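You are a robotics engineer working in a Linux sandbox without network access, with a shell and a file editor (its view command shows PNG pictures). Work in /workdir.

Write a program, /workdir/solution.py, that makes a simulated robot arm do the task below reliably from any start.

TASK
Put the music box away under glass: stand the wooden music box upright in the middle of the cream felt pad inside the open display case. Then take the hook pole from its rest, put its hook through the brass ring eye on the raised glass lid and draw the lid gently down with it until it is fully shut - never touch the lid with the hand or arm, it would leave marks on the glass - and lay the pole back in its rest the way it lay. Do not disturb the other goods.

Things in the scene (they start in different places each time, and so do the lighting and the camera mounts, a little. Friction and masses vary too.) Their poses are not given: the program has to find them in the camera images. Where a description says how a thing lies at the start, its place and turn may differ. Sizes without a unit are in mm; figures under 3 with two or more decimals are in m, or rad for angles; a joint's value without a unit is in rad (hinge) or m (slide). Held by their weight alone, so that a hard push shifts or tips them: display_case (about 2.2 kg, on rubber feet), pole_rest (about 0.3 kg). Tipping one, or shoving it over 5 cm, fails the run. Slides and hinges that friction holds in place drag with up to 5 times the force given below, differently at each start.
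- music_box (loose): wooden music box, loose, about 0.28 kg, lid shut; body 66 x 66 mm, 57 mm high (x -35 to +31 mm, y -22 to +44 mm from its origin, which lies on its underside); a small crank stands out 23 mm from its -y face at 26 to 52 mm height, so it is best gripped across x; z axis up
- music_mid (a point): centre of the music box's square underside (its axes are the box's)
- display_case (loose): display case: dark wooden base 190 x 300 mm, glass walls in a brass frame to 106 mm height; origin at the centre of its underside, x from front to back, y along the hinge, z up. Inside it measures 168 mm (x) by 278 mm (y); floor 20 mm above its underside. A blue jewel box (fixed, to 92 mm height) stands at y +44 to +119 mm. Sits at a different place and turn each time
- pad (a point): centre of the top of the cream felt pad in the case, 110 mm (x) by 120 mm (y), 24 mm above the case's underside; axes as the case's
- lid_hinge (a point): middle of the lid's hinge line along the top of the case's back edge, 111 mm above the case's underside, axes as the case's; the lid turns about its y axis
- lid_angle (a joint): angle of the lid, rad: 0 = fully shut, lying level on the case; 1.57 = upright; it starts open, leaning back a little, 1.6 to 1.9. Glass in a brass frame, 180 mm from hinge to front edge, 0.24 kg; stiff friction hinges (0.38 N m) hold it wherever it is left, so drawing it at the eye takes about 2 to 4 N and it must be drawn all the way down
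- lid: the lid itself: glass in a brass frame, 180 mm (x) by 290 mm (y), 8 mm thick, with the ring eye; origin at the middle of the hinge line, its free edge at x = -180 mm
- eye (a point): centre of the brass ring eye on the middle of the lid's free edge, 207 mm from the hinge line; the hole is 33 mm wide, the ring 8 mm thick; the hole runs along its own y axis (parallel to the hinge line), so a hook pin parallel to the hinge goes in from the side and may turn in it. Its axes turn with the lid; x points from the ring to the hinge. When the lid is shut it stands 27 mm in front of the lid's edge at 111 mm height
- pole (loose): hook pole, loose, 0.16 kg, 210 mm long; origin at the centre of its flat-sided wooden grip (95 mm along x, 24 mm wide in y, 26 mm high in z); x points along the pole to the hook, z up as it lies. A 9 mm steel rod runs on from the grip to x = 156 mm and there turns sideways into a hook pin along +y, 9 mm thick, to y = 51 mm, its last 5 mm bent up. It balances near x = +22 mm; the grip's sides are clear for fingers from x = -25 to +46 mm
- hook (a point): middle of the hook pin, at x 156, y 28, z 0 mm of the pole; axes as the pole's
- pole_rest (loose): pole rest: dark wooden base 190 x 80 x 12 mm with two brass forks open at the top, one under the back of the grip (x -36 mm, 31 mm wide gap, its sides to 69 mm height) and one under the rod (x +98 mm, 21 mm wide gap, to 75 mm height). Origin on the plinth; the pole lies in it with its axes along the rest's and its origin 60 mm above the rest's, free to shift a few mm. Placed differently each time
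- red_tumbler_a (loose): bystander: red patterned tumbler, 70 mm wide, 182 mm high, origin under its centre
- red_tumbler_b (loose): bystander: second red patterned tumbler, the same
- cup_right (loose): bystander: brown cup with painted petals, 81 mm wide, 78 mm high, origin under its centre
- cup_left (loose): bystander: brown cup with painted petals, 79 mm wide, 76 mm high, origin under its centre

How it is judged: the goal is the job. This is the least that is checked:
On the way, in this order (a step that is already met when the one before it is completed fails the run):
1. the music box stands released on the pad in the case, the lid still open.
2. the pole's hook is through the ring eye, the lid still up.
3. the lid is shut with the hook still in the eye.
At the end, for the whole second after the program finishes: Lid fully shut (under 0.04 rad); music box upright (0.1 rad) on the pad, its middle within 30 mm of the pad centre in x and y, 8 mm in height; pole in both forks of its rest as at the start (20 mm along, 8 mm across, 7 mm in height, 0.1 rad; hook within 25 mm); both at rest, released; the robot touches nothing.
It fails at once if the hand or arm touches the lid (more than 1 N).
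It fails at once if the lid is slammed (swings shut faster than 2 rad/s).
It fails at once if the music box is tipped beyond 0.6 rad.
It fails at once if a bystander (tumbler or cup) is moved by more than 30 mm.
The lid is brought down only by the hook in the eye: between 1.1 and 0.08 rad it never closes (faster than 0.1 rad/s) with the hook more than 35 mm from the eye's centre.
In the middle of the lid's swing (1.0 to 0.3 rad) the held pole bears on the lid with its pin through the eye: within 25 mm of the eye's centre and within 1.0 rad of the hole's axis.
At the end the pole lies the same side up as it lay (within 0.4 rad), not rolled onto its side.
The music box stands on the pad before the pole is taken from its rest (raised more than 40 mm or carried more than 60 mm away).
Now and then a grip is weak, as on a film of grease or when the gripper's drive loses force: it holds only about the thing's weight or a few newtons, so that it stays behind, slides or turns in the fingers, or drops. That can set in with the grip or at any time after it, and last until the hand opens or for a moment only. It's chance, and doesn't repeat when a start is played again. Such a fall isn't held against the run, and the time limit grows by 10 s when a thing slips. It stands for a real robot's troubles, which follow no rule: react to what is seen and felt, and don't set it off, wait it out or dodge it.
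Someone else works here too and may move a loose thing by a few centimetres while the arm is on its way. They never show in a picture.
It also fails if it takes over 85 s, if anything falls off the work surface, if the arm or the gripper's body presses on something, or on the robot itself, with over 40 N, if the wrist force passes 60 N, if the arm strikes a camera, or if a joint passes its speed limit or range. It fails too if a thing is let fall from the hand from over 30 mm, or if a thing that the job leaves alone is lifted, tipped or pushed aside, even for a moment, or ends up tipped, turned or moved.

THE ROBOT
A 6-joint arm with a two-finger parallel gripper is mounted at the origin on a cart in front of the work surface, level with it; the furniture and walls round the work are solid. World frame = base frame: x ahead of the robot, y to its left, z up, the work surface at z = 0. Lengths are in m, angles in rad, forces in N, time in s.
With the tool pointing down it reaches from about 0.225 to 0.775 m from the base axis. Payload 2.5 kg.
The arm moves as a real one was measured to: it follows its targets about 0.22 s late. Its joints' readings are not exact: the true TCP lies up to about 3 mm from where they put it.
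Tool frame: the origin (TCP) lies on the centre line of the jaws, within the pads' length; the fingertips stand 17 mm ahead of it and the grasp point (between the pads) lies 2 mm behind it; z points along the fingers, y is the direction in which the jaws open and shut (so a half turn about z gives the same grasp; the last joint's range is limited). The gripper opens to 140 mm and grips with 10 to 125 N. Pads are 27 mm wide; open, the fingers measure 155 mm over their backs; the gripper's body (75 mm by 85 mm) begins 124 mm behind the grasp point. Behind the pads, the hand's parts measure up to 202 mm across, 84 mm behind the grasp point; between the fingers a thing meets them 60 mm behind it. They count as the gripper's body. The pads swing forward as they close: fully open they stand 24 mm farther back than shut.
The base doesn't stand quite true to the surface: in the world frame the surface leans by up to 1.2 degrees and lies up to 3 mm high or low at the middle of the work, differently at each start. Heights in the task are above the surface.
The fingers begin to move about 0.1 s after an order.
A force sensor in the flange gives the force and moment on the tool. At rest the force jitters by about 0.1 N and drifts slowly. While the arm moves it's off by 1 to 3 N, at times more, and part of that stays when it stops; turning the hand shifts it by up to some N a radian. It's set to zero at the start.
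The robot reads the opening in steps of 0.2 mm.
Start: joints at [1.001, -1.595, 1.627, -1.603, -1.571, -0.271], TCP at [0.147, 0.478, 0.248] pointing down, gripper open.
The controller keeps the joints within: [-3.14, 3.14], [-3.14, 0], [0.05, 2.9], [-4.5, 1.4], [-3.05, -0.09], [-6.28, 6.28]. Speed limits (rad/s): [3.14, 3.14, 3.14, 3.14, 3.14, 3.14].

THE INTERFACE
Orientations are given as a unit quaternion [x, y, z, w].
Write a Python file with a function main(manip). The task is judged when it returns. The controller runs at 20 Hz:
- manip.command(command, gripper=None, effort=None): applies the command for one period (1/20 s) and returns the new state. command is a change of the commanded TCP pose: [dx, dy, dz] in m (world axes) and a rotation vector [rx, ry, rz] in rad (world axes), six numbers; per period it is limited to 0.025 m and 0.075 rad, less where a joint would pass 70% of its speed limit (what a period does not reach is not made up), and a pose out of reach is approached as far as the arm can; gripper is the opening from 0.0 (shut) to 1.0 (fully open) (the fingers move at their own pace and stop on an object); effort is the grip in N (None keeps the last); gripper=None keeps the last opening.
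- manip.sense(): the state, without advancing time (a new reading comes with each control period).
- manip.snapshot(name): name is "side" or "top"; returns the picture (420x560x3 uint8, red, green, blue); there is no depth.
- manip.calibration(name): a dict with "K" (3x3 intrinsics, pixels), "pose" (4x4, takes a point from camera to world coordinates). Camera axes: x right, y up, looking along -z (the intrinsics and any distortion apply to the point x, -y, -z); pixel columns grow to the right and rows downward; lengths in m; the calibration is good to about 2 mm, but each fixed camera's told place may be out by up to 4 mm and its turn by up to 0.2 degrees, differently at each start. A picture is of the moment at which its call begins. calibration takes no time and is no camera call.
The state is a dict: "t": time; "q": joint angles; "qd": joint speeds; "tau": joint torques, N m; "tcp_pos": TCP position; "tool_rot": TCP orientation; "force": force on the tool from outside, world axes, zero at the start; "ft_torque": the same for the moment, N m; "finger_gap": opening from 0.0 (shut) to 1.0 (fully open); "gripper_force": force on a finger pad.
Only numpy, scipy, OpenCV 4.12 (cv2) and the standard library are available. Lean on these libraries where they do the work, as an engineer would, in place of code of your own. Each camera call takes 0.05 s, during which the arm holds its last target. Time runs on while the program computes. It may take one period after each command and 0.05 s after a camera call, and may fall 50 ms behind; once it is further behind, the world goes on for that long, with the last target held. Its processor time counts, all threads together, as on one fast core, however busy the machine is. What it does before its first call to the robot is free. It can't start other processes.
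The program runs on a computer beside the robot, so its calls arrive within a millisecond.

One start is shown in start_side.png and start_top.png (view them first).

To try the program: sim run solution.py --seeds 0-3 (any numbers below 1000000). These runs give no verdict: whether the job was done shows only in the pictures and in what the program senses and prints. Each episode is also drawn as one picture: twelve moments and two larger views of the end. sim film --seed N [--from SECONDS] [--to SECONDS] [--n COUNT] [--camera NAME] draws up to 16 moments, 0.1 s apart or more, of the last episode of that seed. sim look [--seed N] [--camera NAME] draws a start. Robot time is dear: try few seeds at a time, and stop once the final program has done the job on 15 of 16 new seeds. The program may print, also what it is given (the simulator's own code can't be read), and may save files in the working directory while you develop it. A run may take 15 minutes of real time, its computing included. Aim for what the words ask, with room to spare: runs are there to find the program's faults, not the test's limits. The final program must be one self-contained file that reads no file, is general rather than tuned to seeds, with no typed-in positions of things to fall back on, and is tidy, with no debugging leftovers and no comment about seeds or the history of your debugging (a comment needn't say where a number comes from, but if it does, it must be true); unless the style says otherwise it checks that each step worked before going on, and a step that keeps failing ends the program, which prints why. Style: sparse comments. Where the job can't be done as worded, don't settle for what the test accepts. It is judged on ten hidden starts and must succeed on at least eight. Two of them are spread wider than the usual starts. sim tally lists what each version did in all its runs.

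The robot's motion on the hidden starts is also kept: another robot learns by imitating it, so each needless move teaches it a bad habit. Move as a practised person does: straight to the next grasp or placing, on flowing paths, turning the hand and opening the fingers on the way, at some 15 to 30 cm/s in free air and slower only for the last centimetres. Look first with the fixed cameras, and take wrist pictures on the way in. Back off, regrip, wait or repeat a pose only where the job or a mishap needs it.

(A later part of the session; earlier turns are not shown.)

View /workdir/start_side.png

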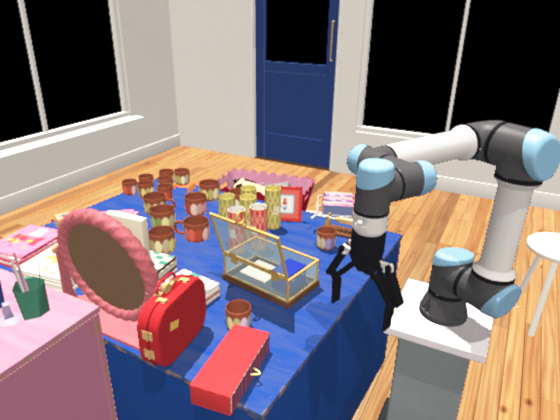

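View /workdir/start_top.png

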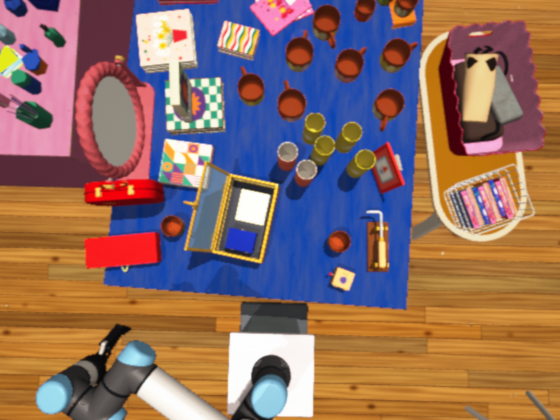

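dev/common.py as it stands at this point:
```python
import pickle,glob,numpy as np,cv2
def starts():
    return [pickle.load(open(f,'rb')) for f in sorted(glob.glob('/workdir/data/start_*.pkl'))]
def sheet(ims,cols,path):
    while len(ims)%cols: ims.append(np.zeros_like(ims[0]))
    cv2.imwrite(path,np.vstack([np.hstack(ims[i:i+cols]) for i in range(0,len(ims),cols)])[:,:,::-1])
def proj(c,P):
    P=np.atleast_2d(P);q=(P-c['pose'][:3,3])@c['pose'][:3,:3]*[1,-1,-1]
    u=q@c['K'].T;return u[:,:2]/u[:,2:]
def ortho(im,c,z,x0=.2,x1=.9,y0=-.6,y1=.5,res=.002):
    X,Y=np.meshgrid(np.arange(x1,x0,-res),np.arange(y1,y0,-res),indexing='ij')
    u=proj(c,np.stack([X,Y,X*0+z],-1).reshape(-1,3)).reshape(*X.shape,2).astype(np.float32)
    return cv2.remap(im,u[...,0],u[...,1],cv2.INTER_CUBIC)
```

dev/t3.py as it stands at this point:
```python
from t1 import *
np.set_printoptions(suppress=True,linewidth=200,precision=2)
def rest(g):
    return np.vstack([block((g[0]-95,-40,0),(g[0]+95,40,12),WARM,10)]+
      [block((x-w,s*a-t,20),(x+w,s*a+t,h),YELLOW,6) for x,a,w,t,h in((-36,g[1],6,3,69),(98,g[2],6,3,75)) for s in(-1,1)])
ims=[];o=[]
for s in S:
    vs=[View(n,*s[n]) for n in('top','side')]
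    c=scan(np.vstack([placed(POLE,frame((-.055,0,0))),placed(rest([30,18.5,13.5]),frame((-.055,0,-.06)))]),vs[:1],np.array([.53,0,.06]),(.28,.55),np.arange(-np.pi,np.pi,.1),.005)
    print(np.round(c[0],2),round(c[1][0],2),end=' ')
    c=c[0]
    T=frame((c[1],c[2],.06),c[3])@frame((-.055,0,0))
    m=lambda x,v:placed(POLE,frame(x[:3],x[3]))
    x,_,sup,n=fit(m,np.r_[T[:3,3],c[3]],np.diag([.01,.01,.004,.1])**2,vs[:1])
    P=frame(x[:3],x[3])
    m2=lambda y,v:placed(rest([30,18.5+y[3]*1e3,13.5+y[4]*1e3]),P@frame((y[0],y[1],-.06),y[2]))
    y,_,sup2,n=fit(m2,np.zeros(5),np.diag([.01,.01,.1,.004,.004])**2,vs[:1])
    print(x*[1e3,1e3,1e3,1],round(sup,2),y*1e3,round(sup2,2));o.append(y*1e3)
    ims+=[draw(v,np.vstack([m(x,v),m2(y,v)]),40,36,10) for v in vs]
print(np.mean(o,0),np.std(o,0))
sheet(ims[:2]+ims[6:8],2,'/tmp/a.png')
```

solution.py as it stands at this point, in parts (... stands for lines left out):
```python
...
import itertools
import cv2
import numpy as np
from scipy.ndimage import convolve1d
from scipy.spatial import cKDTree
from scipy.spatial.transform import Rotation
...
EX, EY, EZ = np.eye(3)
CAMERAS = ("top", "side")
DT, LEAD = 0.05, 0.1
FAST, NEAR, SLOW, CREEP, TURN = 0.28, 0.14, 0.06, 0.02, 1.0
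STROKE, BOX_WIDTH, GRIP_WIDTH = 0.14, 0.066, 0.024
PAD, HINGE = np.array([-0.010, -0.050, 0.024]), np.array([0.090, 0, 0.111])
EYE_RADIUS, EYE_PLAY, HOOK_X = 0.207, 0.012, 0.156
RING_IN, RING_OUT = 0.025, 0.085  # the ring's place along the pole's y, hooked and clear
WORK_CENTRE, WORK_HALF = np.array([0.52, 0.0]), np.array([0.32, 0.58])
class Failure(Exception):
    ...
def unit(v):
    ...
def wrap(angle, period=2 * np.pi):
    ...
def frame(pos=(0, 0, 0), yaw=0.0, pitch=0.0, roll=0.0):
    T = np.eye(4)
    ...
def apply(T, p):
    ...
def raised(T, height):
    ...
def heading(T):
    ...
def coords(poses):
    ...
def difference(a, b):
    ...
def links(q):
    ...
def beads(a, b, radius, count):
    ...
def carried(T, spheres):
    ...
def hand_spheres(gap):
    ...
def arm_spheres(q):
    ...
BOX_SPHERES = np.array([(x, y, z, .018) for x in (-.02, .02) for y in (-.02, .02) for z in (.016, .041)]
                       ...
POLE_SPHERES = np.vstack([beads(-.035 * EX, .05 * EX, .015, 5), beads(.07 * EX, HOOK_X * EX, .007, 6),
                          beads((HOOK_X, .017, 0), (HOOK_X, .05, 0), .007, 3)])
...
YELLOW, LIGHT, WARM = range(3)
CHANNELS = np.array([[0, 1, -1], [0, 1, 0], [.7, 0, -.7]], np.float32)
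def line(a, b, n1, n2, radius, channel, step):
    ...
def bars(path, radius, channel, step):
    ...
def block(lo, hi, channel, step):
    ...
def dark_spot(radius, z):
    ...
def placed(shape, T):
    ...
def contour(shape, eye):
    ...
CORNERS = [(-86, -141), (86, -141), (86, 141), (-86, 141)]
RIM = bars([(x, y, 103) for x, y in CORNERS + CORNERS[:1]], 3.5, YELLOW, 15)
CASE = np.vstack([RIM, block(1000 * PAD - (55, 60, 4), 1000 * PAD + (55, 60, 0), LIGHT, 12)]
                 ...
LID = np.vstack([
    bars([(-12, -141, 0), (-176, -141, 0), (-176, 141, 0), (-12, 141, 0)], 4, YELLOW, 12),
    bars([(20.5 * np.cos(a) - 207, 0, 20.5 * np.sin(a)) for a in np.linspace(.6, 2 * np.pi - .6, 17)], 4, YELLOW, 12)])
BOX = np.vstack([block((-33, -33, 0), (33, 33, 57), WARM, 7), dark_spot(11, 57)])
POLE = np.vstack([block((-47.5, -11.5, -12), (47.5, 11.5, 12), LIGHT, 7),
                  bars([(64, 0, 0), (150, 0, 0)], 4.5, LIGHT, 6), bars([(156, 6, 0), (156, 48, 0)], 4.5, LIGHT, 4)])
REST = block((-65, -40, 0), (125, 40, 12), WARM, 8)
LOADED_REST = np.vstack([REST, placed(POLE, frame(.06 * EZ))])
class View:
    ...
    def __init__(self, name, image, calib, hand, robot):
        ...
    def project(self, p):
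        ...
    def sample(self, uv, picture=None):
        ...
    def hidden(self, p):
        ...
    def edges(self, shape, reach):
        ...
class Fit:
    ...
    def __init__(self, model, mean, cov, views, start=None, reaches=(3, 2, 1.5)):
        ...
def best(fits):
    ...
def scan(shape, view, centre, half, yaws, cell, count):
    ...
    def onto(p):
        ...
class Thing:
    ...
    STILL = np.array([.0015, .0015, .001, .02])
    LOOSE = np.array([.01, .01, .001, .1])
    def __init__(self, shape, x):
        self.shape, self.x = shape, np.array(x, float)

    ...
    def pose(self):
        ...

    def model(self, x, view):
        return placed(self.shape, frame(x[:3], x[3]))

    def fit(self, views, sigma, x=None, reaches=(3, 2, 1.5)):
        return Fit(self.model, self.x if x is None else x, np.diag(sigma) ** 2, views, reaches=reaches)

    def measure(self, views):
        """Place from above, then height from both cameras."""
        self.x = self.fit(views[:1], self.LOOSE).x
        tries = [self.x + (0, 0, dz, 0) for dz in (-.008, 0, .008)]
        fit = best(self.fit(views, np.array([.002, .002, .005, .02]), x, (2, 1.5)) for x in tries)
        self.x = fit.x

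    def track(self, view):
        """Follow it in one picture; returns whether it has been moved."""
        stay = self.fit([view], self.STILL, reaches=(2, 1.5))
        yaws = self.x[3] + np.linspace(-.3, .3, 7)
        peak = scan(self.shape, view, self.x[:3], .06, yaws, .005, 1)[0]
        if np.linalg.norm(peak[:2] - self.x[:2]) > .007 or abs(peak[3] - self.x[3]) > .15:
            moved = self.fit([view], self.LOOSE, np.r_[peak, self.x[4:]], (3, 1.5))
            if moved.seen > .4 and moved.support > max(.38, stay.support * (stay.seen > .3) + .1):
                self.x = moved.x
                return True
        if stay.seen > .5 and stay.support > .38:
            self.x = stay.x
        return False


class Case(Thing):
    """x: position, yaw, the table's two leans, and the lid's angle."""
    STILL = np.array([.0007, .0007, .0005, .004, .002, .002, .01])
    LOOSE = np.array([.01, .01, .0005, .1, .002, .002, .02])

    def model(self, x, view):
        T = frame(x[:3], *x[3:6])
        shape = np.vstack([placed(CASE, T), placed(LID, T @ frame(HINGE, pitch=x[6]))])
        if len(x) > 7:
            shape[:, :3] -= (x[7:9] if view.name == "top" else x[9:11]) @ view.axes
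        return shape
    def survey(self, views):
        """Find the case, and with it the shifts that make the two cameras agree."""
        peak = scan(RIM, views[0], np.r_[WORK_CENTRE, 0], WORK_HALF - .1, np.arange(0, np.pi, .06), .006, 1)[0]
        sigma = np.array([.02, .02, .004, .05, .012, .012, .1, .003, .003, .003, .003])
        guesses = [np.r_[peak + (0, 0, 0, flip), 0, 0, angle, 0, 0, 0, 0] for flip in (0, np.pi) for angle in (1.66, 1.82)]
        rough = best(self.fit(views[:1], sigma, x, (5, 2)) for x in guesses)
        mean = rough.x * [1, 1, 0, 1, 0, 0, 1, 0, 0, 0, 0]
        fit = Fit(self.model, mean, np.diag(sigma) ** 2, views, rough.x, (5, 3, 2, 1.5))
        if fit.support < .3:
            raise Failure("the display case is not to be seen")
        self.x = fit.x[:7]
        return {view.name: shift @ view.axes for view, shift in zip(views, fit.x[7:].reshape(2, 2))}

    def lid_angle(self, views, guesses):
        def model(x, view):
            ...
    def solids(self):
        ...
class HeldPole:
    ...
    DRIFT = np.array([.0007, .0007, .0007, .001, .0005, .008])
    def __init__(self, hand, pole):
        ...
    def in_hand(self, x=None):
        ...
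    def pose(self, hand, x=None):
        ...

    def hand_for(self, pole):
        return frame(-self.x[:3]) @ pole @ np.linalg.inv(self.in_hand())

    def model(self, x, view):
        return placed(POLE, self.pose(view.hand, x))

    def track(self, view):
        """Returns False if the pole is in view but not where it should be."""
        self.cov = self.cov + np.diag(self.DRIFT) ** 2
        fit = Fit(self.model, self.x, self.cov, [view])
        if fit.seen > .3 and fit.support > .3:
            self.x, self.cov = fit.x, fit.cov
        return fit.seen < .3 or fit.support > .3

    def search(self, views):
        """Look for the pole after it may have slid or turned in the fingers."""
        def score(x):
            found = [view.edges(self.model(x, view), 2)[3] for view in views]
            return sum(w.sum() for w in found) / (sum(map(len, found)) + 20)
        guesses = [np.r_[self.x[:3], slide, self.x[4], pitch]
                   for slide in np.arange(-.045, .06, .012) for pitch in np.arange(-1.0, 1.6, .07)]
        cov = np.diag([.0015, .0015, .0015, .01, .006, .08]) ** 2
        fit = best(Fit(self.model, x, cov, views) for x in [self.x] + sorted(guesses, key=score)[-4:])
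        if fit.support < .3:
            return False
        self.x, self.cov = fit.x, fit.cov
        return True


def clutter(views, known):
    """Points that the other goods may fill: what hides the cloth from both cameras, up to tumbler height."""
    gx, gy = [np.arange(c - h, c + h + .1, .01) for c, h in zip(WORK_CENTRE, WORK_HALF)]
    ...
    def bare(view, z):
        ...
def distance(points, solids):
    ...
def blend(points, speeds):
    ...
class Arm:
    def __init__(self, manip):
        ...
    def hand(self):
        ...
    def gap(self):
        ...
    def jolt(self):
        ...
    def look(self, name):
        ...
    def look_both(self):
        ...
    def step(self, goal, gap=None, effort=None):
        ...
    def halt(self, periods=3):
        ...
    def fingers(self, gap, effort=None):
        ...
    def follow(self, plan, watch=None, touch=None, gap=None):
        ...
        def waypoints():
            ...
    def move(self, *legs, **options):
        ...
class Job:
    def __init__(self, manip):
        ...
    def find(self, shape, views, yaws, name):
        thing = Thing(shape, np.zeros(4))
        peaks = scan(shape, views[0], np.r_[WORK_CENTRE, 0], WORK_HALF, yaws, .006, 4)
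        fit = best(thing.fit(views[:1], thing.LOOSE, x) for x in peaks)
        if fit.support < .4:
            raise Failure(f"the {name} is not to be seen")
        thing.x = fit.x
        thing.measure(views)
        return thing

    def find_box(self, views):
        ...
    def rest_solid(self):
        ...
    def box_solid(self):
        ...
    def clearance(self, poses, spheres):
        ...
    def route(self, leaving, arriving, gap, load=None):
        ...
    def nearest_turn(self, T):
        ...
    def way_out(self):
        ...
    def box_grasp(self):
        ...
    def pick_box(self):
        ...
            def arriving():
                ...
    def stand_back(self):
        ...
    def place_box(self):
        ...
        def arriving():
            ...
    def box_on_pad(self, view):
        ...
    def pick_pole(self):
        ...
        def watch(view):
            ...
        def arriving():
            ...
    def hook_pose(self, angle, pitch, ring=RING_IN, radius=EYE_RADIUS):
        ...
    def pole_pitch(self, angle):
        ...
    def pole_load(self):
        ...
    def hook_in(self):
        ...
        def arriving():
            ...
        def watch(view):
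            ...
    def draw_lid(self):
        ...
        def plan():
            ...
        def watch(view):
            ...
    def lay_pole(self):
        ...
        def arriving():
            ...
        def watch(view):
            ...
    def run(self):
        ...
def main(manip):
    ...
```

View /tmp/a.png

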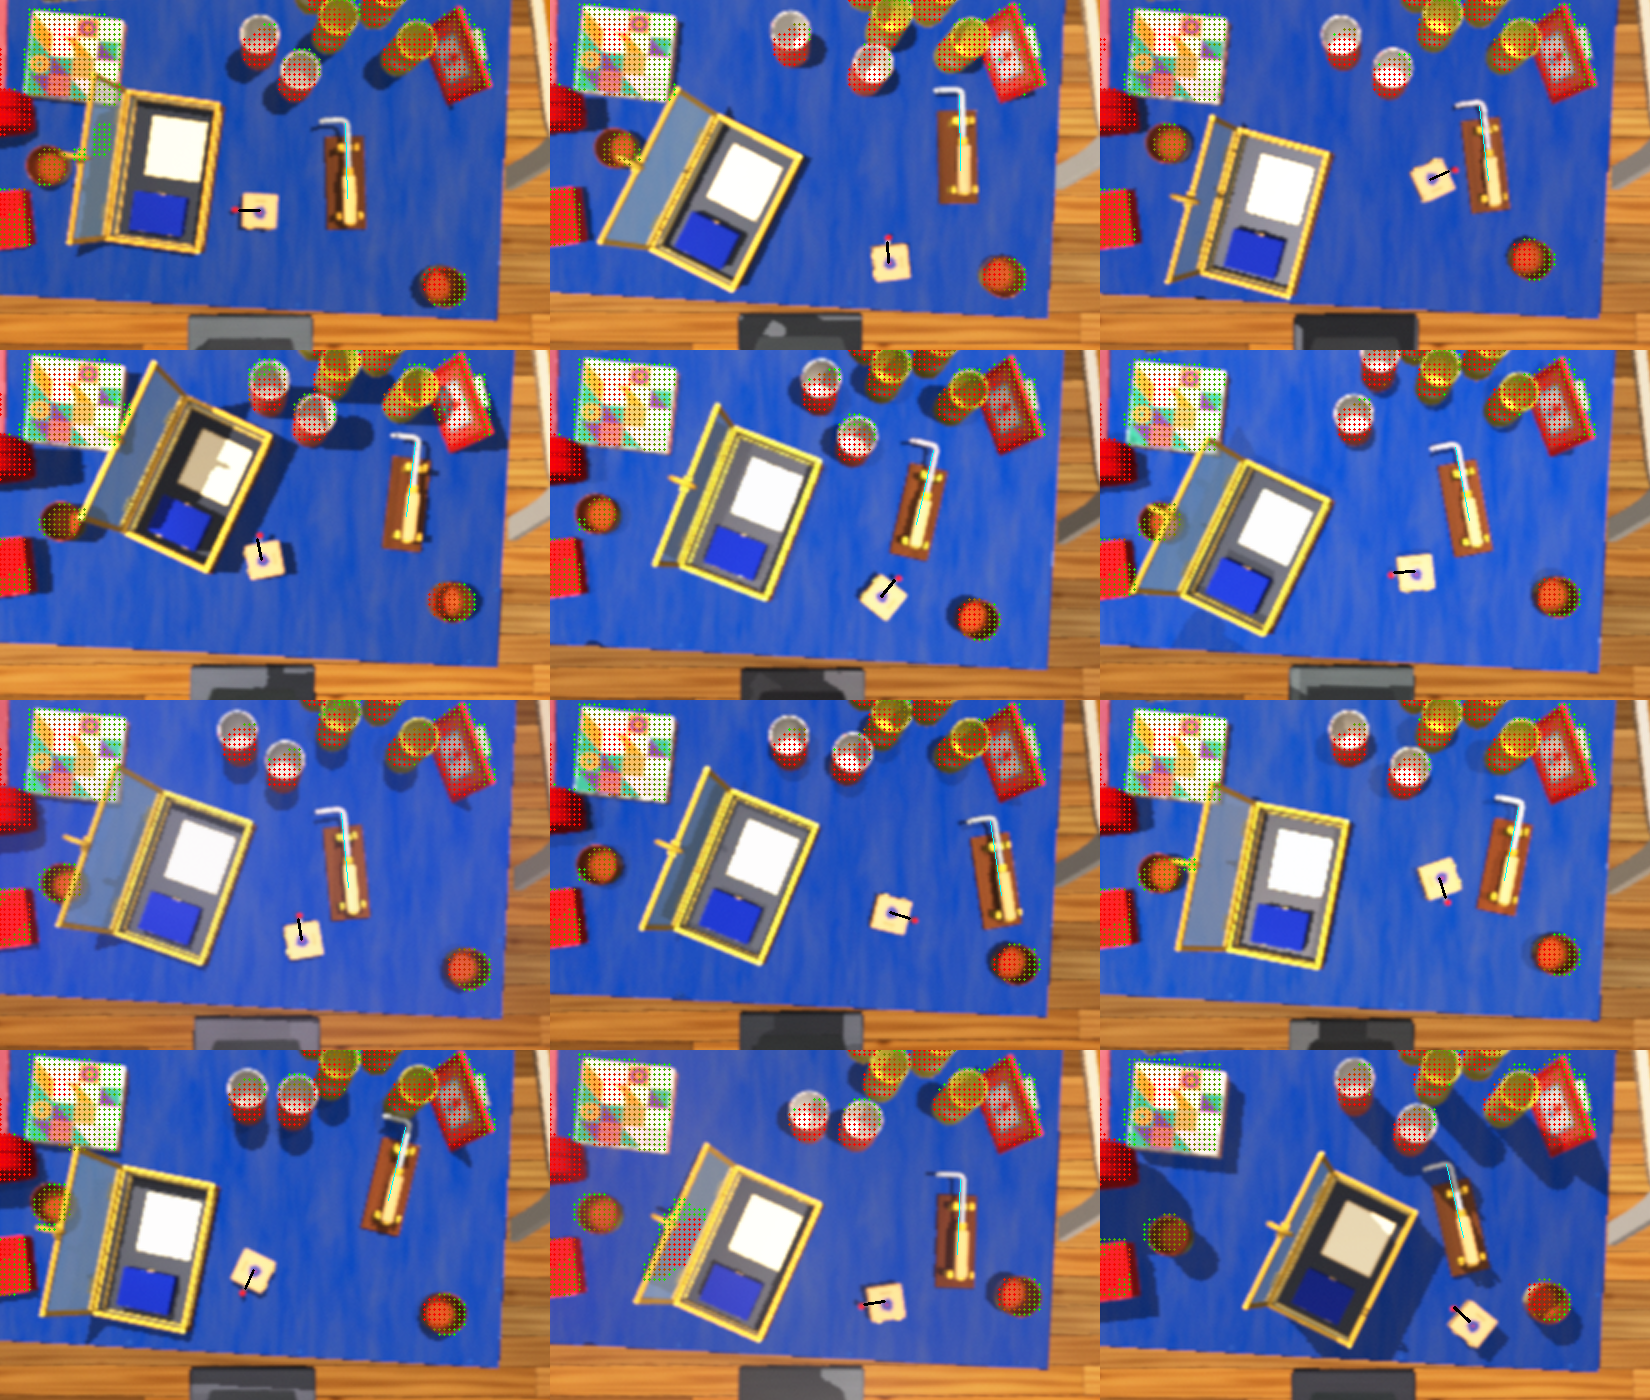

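```bash
cd /workdir; cat > dev/mk.py <<'E'
# builds dev/logged.py = solution + recorder
s=open('/workdir/solution.py').read()
s+='''

import pickle as _p, time as _t
_main=main
_L=dict(steps=[],snaps=[],held=[],track=[],marks=[])
class _Rec:
    def __init__(s,m): s.m=m
    def sense(s): return s.m.sense()
    def calibration(s,n): return s.m.calibration(n)
    def snapshot(s,n):
        st=s.m.sense();im=s.m.snapshot(n);_L['snaps'].append((n,st,cv2.imencode('.png',im)[1],s.m.calibration(n)));return im
    def command(s,c,g=None,e=None):
        st=s.m.command(c,g,e);_L['steps'].append((np.array(c),g,e,st));return st
_print=print
def main(manip):
    global print
    def print(*a): _print('%.2f'%manip.sense()['t'],*a)
    np.set_printoptions(suppress=True,precision=4,linewidth=200)
    now=lambda: _L['snaps'][-1][1]['t']
    o=HeldPole.track
    def tr(self,v,*a,**k):
        x0=self.x.copy();r=o(self,v,*a,**k);_L['held'].append((now(),len(_L['snaps'])-1,v.name,x0,self.x.copy(),r,self.flip,_L.get('last'),v.eye));return r
    HeldPole.track=tr
    o2=Thing.track
    def tr2(self,v,*a,**k):
        r=o2(self,v,*a,**k);_L['track'].append((now(),len(_L['snaps'])-1,v.name,len(self.shape),self.x.copy(),r,_L.get('last'),v.eye));return r
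    Thing.track=tr2
    o3=Fit.__init__
    def fi(self,*a,**k):
        o3(self,*a,**k);_L['last']=(round(float(self.support),2),round(float(self.seen),2))
    Fit.__init__=fi
    for n in [k for k in vars(Job) if k.split('_')[0] in('pick','place','hook','draw','lay','stand','unhook') and k!='hook_pose']:
        def w(f,n):
            def g(self,*a,**k):
                _L['marks'].append((n,manip.sense()['t']));_L['job']=self;return f(self,*a,**k)
            return g
        setattr(Job,n,w(getattr(Job,n),n))
    try: _main(_Rec(manip))
    finally:
        j=_L.pop('job',None)
        if j: _L['shifts']=j.arm.shifts;_L['case']=j.case.x
        name='/workdir/data/run_%d.pkl'%(_t.time_ns()//10**7%10**8)
        _p.dump(_L,open(name,'wb'));_print(name,' '.join('%s@%.1f'%m for m in _L['marks']))
'''
open('/workdir/dev/logged.py','w').write(s)
E
python3 dev/mk.py; time sim run dev/logged.py --seeds 0
```

```text
seed 0: ran (5.16 s, 0.66 s of it while the program computed)
  peaks (forces smoothed over 0.04 s; joint_speed as a share of its limit): {'wrist_N': 1.47, 'joint_speed': 0.33}
  printed:
    2.21 music box not gripped: moved
    2.56 music box not gripped: moved
    3.11 music box not gripped: moved
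    3.31 music box not gripped: moved
    3.76 music box not gripped: moved
    3.86 music box not gripped: moved
    3.86 stopped: could not grip the music box
    /workdir/data/run_21470745.pkl pick_box@0.8
seed 0 drawn, picture: /workdir/pics/film_26_0.png
1 run

real	0m16.513s
user	0m0.024s
sys	0m0.022s
```

```bash
cd /workdir/dev; cat > ana.py <<'E'
from common import *
import sys,os;sys.path.insert(0,'/workdir')
import solution as S
from scipy.spatial.transform import Rotation as Ro
np.set_printoptions(suppress=True,linewidth=220,precision=2)
def load(k=-1):
    f=sorted(glob.glob('/workdir/data/run_*.pkl'),key=os.path.getmtime)[k] if abs(k)<1000 else '/workdir/data/run_%d.pkl'%k
    return pickle.load(open(f,'rb'))
def hand(st):
    T=S.frame(st['tcp_pos']);T[:3,:3]=Ro.from_quat(st['tool_rot']).as_matrix()*[1,-1,-1];return T
def view(L,i):
    n,st,png,c=L['snaps'][i];H=hand(st)
    v=S.View(n,cv2.imdecode(png,1),c,H,np.vstack([S.arm_spheres(st['q']),S.carried(H,S.hand_spheres(st['finger_gap']*.14))]))
    v.eye+=L['shifts'][n];v.t=st['t'];return v
def draw(v,shape,w=50,h=40,f=4,c=None):
    p,o,on=S.contour(shape,v.eye);p=p[on];uv=v.project(p);hid=v.hidden(p)
    c=np.round((uv.max(0)+uv.min(0))/2 if c is None else v.project(c)).astype(int)
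    im=cv2.resize(cv2.getRectSubPix(v.image,(2*w,2*h),(c[0]-.5,c[1]-.5)),None,fx=f,fy=f,interpolation=cv2.INTER_CUBIC)
    for u,k in zip((uv-c+[w,h]+.5)*f-.5,hid): cv2.circle(im,tuple(np.round(u).astype(int)),1,(0,255,0) if k else (255,0,255),-1)
    cv2.putText(im,'%.2f'%v.t,(3,14),0,.5,(255,255,255),1)
    return im
def steps(L,a,b,k=1):
    for c,g,e,s in L['steps'][::k]:
        if a<=s['t']<=b: print('%.2f'%s['t'],c[:3]*1e3,s['tcp_pos']*1e3,S.coords([hand(s)])[0,3:],'gap %.1f gf %.0f'%(s['finger_gap']*140,s['gripper_force']),s['force'],s['ft_torque'])
def tracks(L):
    for t in L['track']: print('%.2f'%t[0],t[2],t[3],t[4]*np.r_[1e3,1e3,1e3,[1]*(len(t[4])-3)],t[5],t[6])
def held(L):
    for t in L['held']: print('%.2f'%t[0],t[2],t[4]*1e3,t[5],t[7])
E
python3 -c "
from ana import *
L=load();tracks(L)
sheet([draw(view(L,t[1]),S.placed(S.BOX,S.frame(t[4][:3],t[4][3]))) for t in L['track']][:12],4,'/tmp/a.png')"
```

View /tmp/a.png

```text
1.41 top 116 [ 374.57 -177.82    7.17    1.67] False (0.63, 1.0)
1.66 side 116 [ 374.57 -177.82    7.17    1.67] False (0.3, 0.31)
1.91 top 116 [ 374.61 -177.69    7.19    1.67] False (0.64, 1.0)
2.16 side 116 [ 369.84 -155.96    7.22    1.75] True (0.63, 0.69)
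2.51 top 116 [ 374.63 -177.48    7.25    1.67] True (0.62, 1.0)
2.81 top 116 [ 374.61 -177.46    7.27    1.67] False (0.62, 1.0)
3.06 side 116 [ 368.42 -156.25    7.33    1.68] True (0.75, 0.73)
3.26 top 116 [ 374.63 -177.46    7.36    1.67] True (0.62, 1.0)
3.46 top 116 [ 374.76 -177.65    7.38    1.67] False (0.62, 1.0)
3.71 side 116 [ 368.65 -156.78    7.36    1.69] True (0.76, 0.75)
3.81 top 116 [ 375.96 -178.92    7.38    1.68] True (0.64, 0.71)
```

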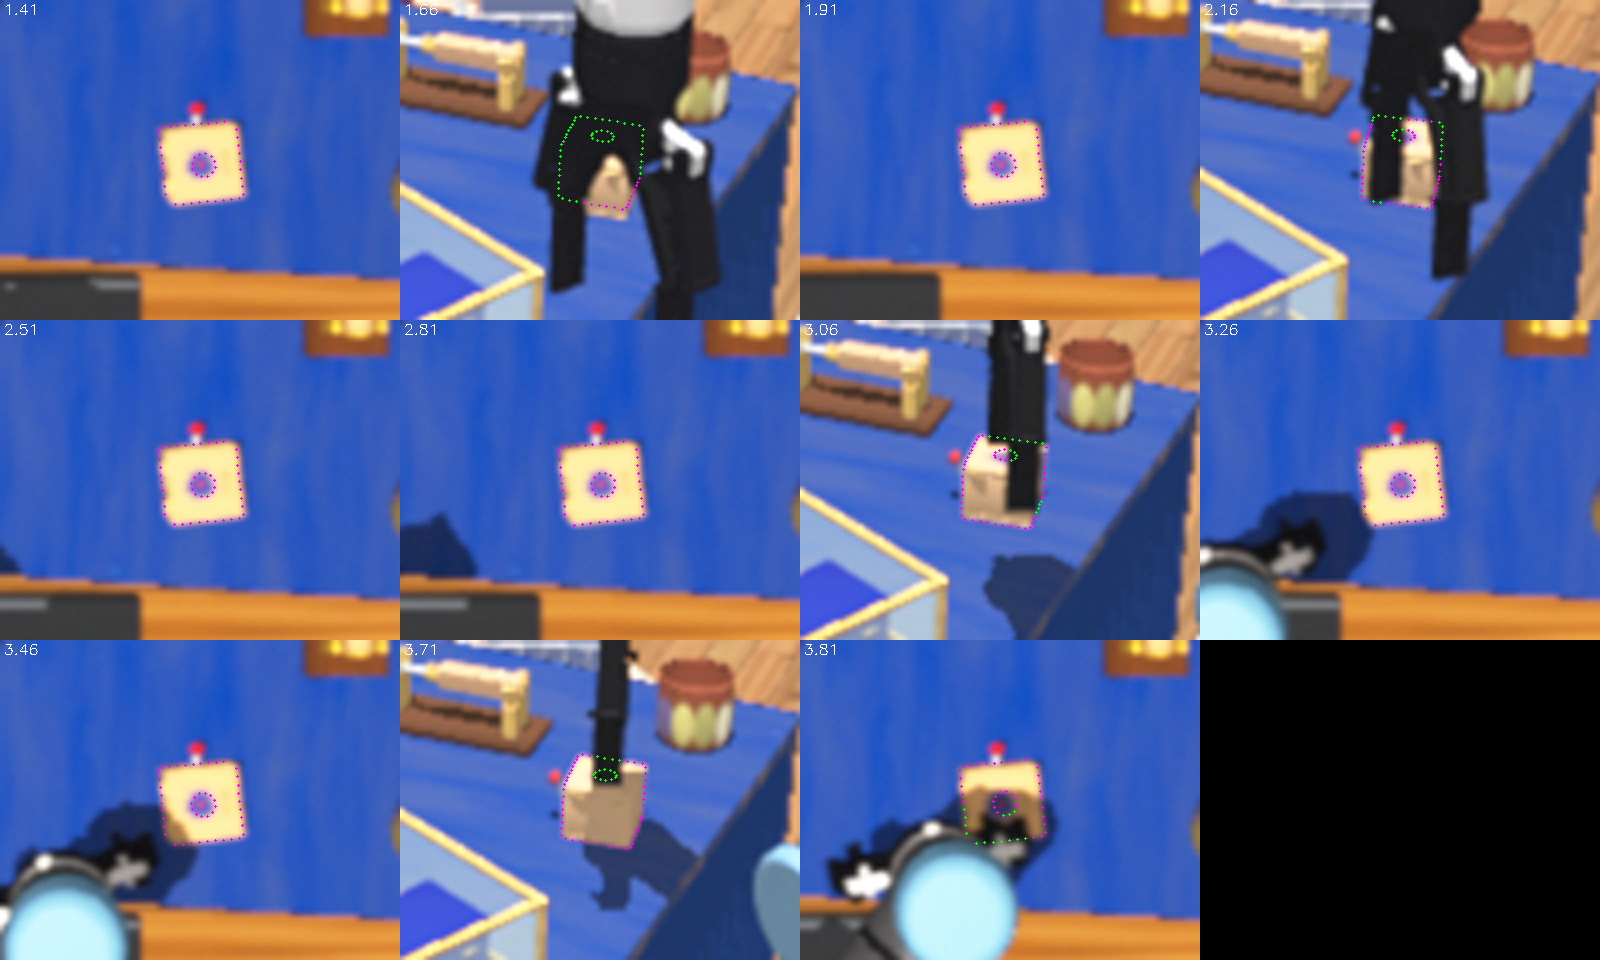

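```bash
cd /workdir; python3 - <<'E'
s=open('solution.py').read()
a=s.index('    def measure(self, views):');b=s.index('class Case(Thing)')
s=s[:a]+'''    def track(self, view):
        """Follow it in one picture; returns whether it has been moved."""
        levelling = view.name == "side" and not self.levelled
        sigma = self.STILL.copy()
        if levelling:
            sigma[:3] = .0007, .0007, .005
        stay = self.fit([view], sigma, reaches=(3.5 if levelling else 2, 1.5))
        yaws = self.x[3] + np.linspace(-.3, .3, 7)
        peak = scan(self.shape, view, self.x[:3], .06, yaws, .005, 1)[0]
        if np.linalg.norm(peak[:2] - self.x[:2]) > .007 or abs(peak[3] - self.x[3]) > .15:
            moved = self.fit([view], self.LOOSE, np.r_[peak, self.x[4:]], (3, 1.5))
            if moved.seen > .5 and moved.support > max(.42, stay.support * (stay.seen > .3) + .1):
                self.x = moved.x
                return True
        if stay.seen > .6 and stay.support > .42:
            self.x = stay.x
            self.levelled |= levelling
        return False


'''+s[b:]
s=s.replace('''        self.shape, self.x = shape, np.array(x, float)
''','''        self.shape, self.x, self.levelled = shape, np.array(x, float), False
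''')
s=s.replace("self.x = fit.x[:7]\n","self.x, self.levelled = fit.x[:7], True\n")
s=s.replace('''        thing.x = fit.x
        thing.measure(views)
''','''        thing.x = fit.x
        thing.x[2] -= apply(np.linalg.inv(self.case.pose), fit.x[:3])[2]
        for view in views:
            thing.track(view)
''')
open('solution.py','w').write(s)
E
python3 dev/mk.py; time sim run dev/logged.py --seeds 0
```

```text
seed 0: ran (26.4 s, 0.8 s of it while the program computed)
  peaks (forces smoothed over 0.04 s; joint_speed as a share of its limit): {'wrist_N': 22.84, 'joint_speed': 0.33}
  printed:
    11.64 box checks [None, None, np.True_] None
    16.14 hook in: None
    19.94 lid: touch [0.0086] 0.71705407
    23.69 lay: touch [ 0.0008 -0.0007 -0.0018 -0.0028 -0.0038  0.0008]
    25.04 done
    /workdir/data/run_21481027.pkl pick_box@0.8 place_box@4.9 pick_pole@8.5 hook_in@12.0 draw_lid@16.1 lay_pole@19.9
seed 0 drawn, picture: /workdir/pics/film_27_0.png
1 run

real	1m2.686s
user	0m0.029s
sys	0m0.009s
```

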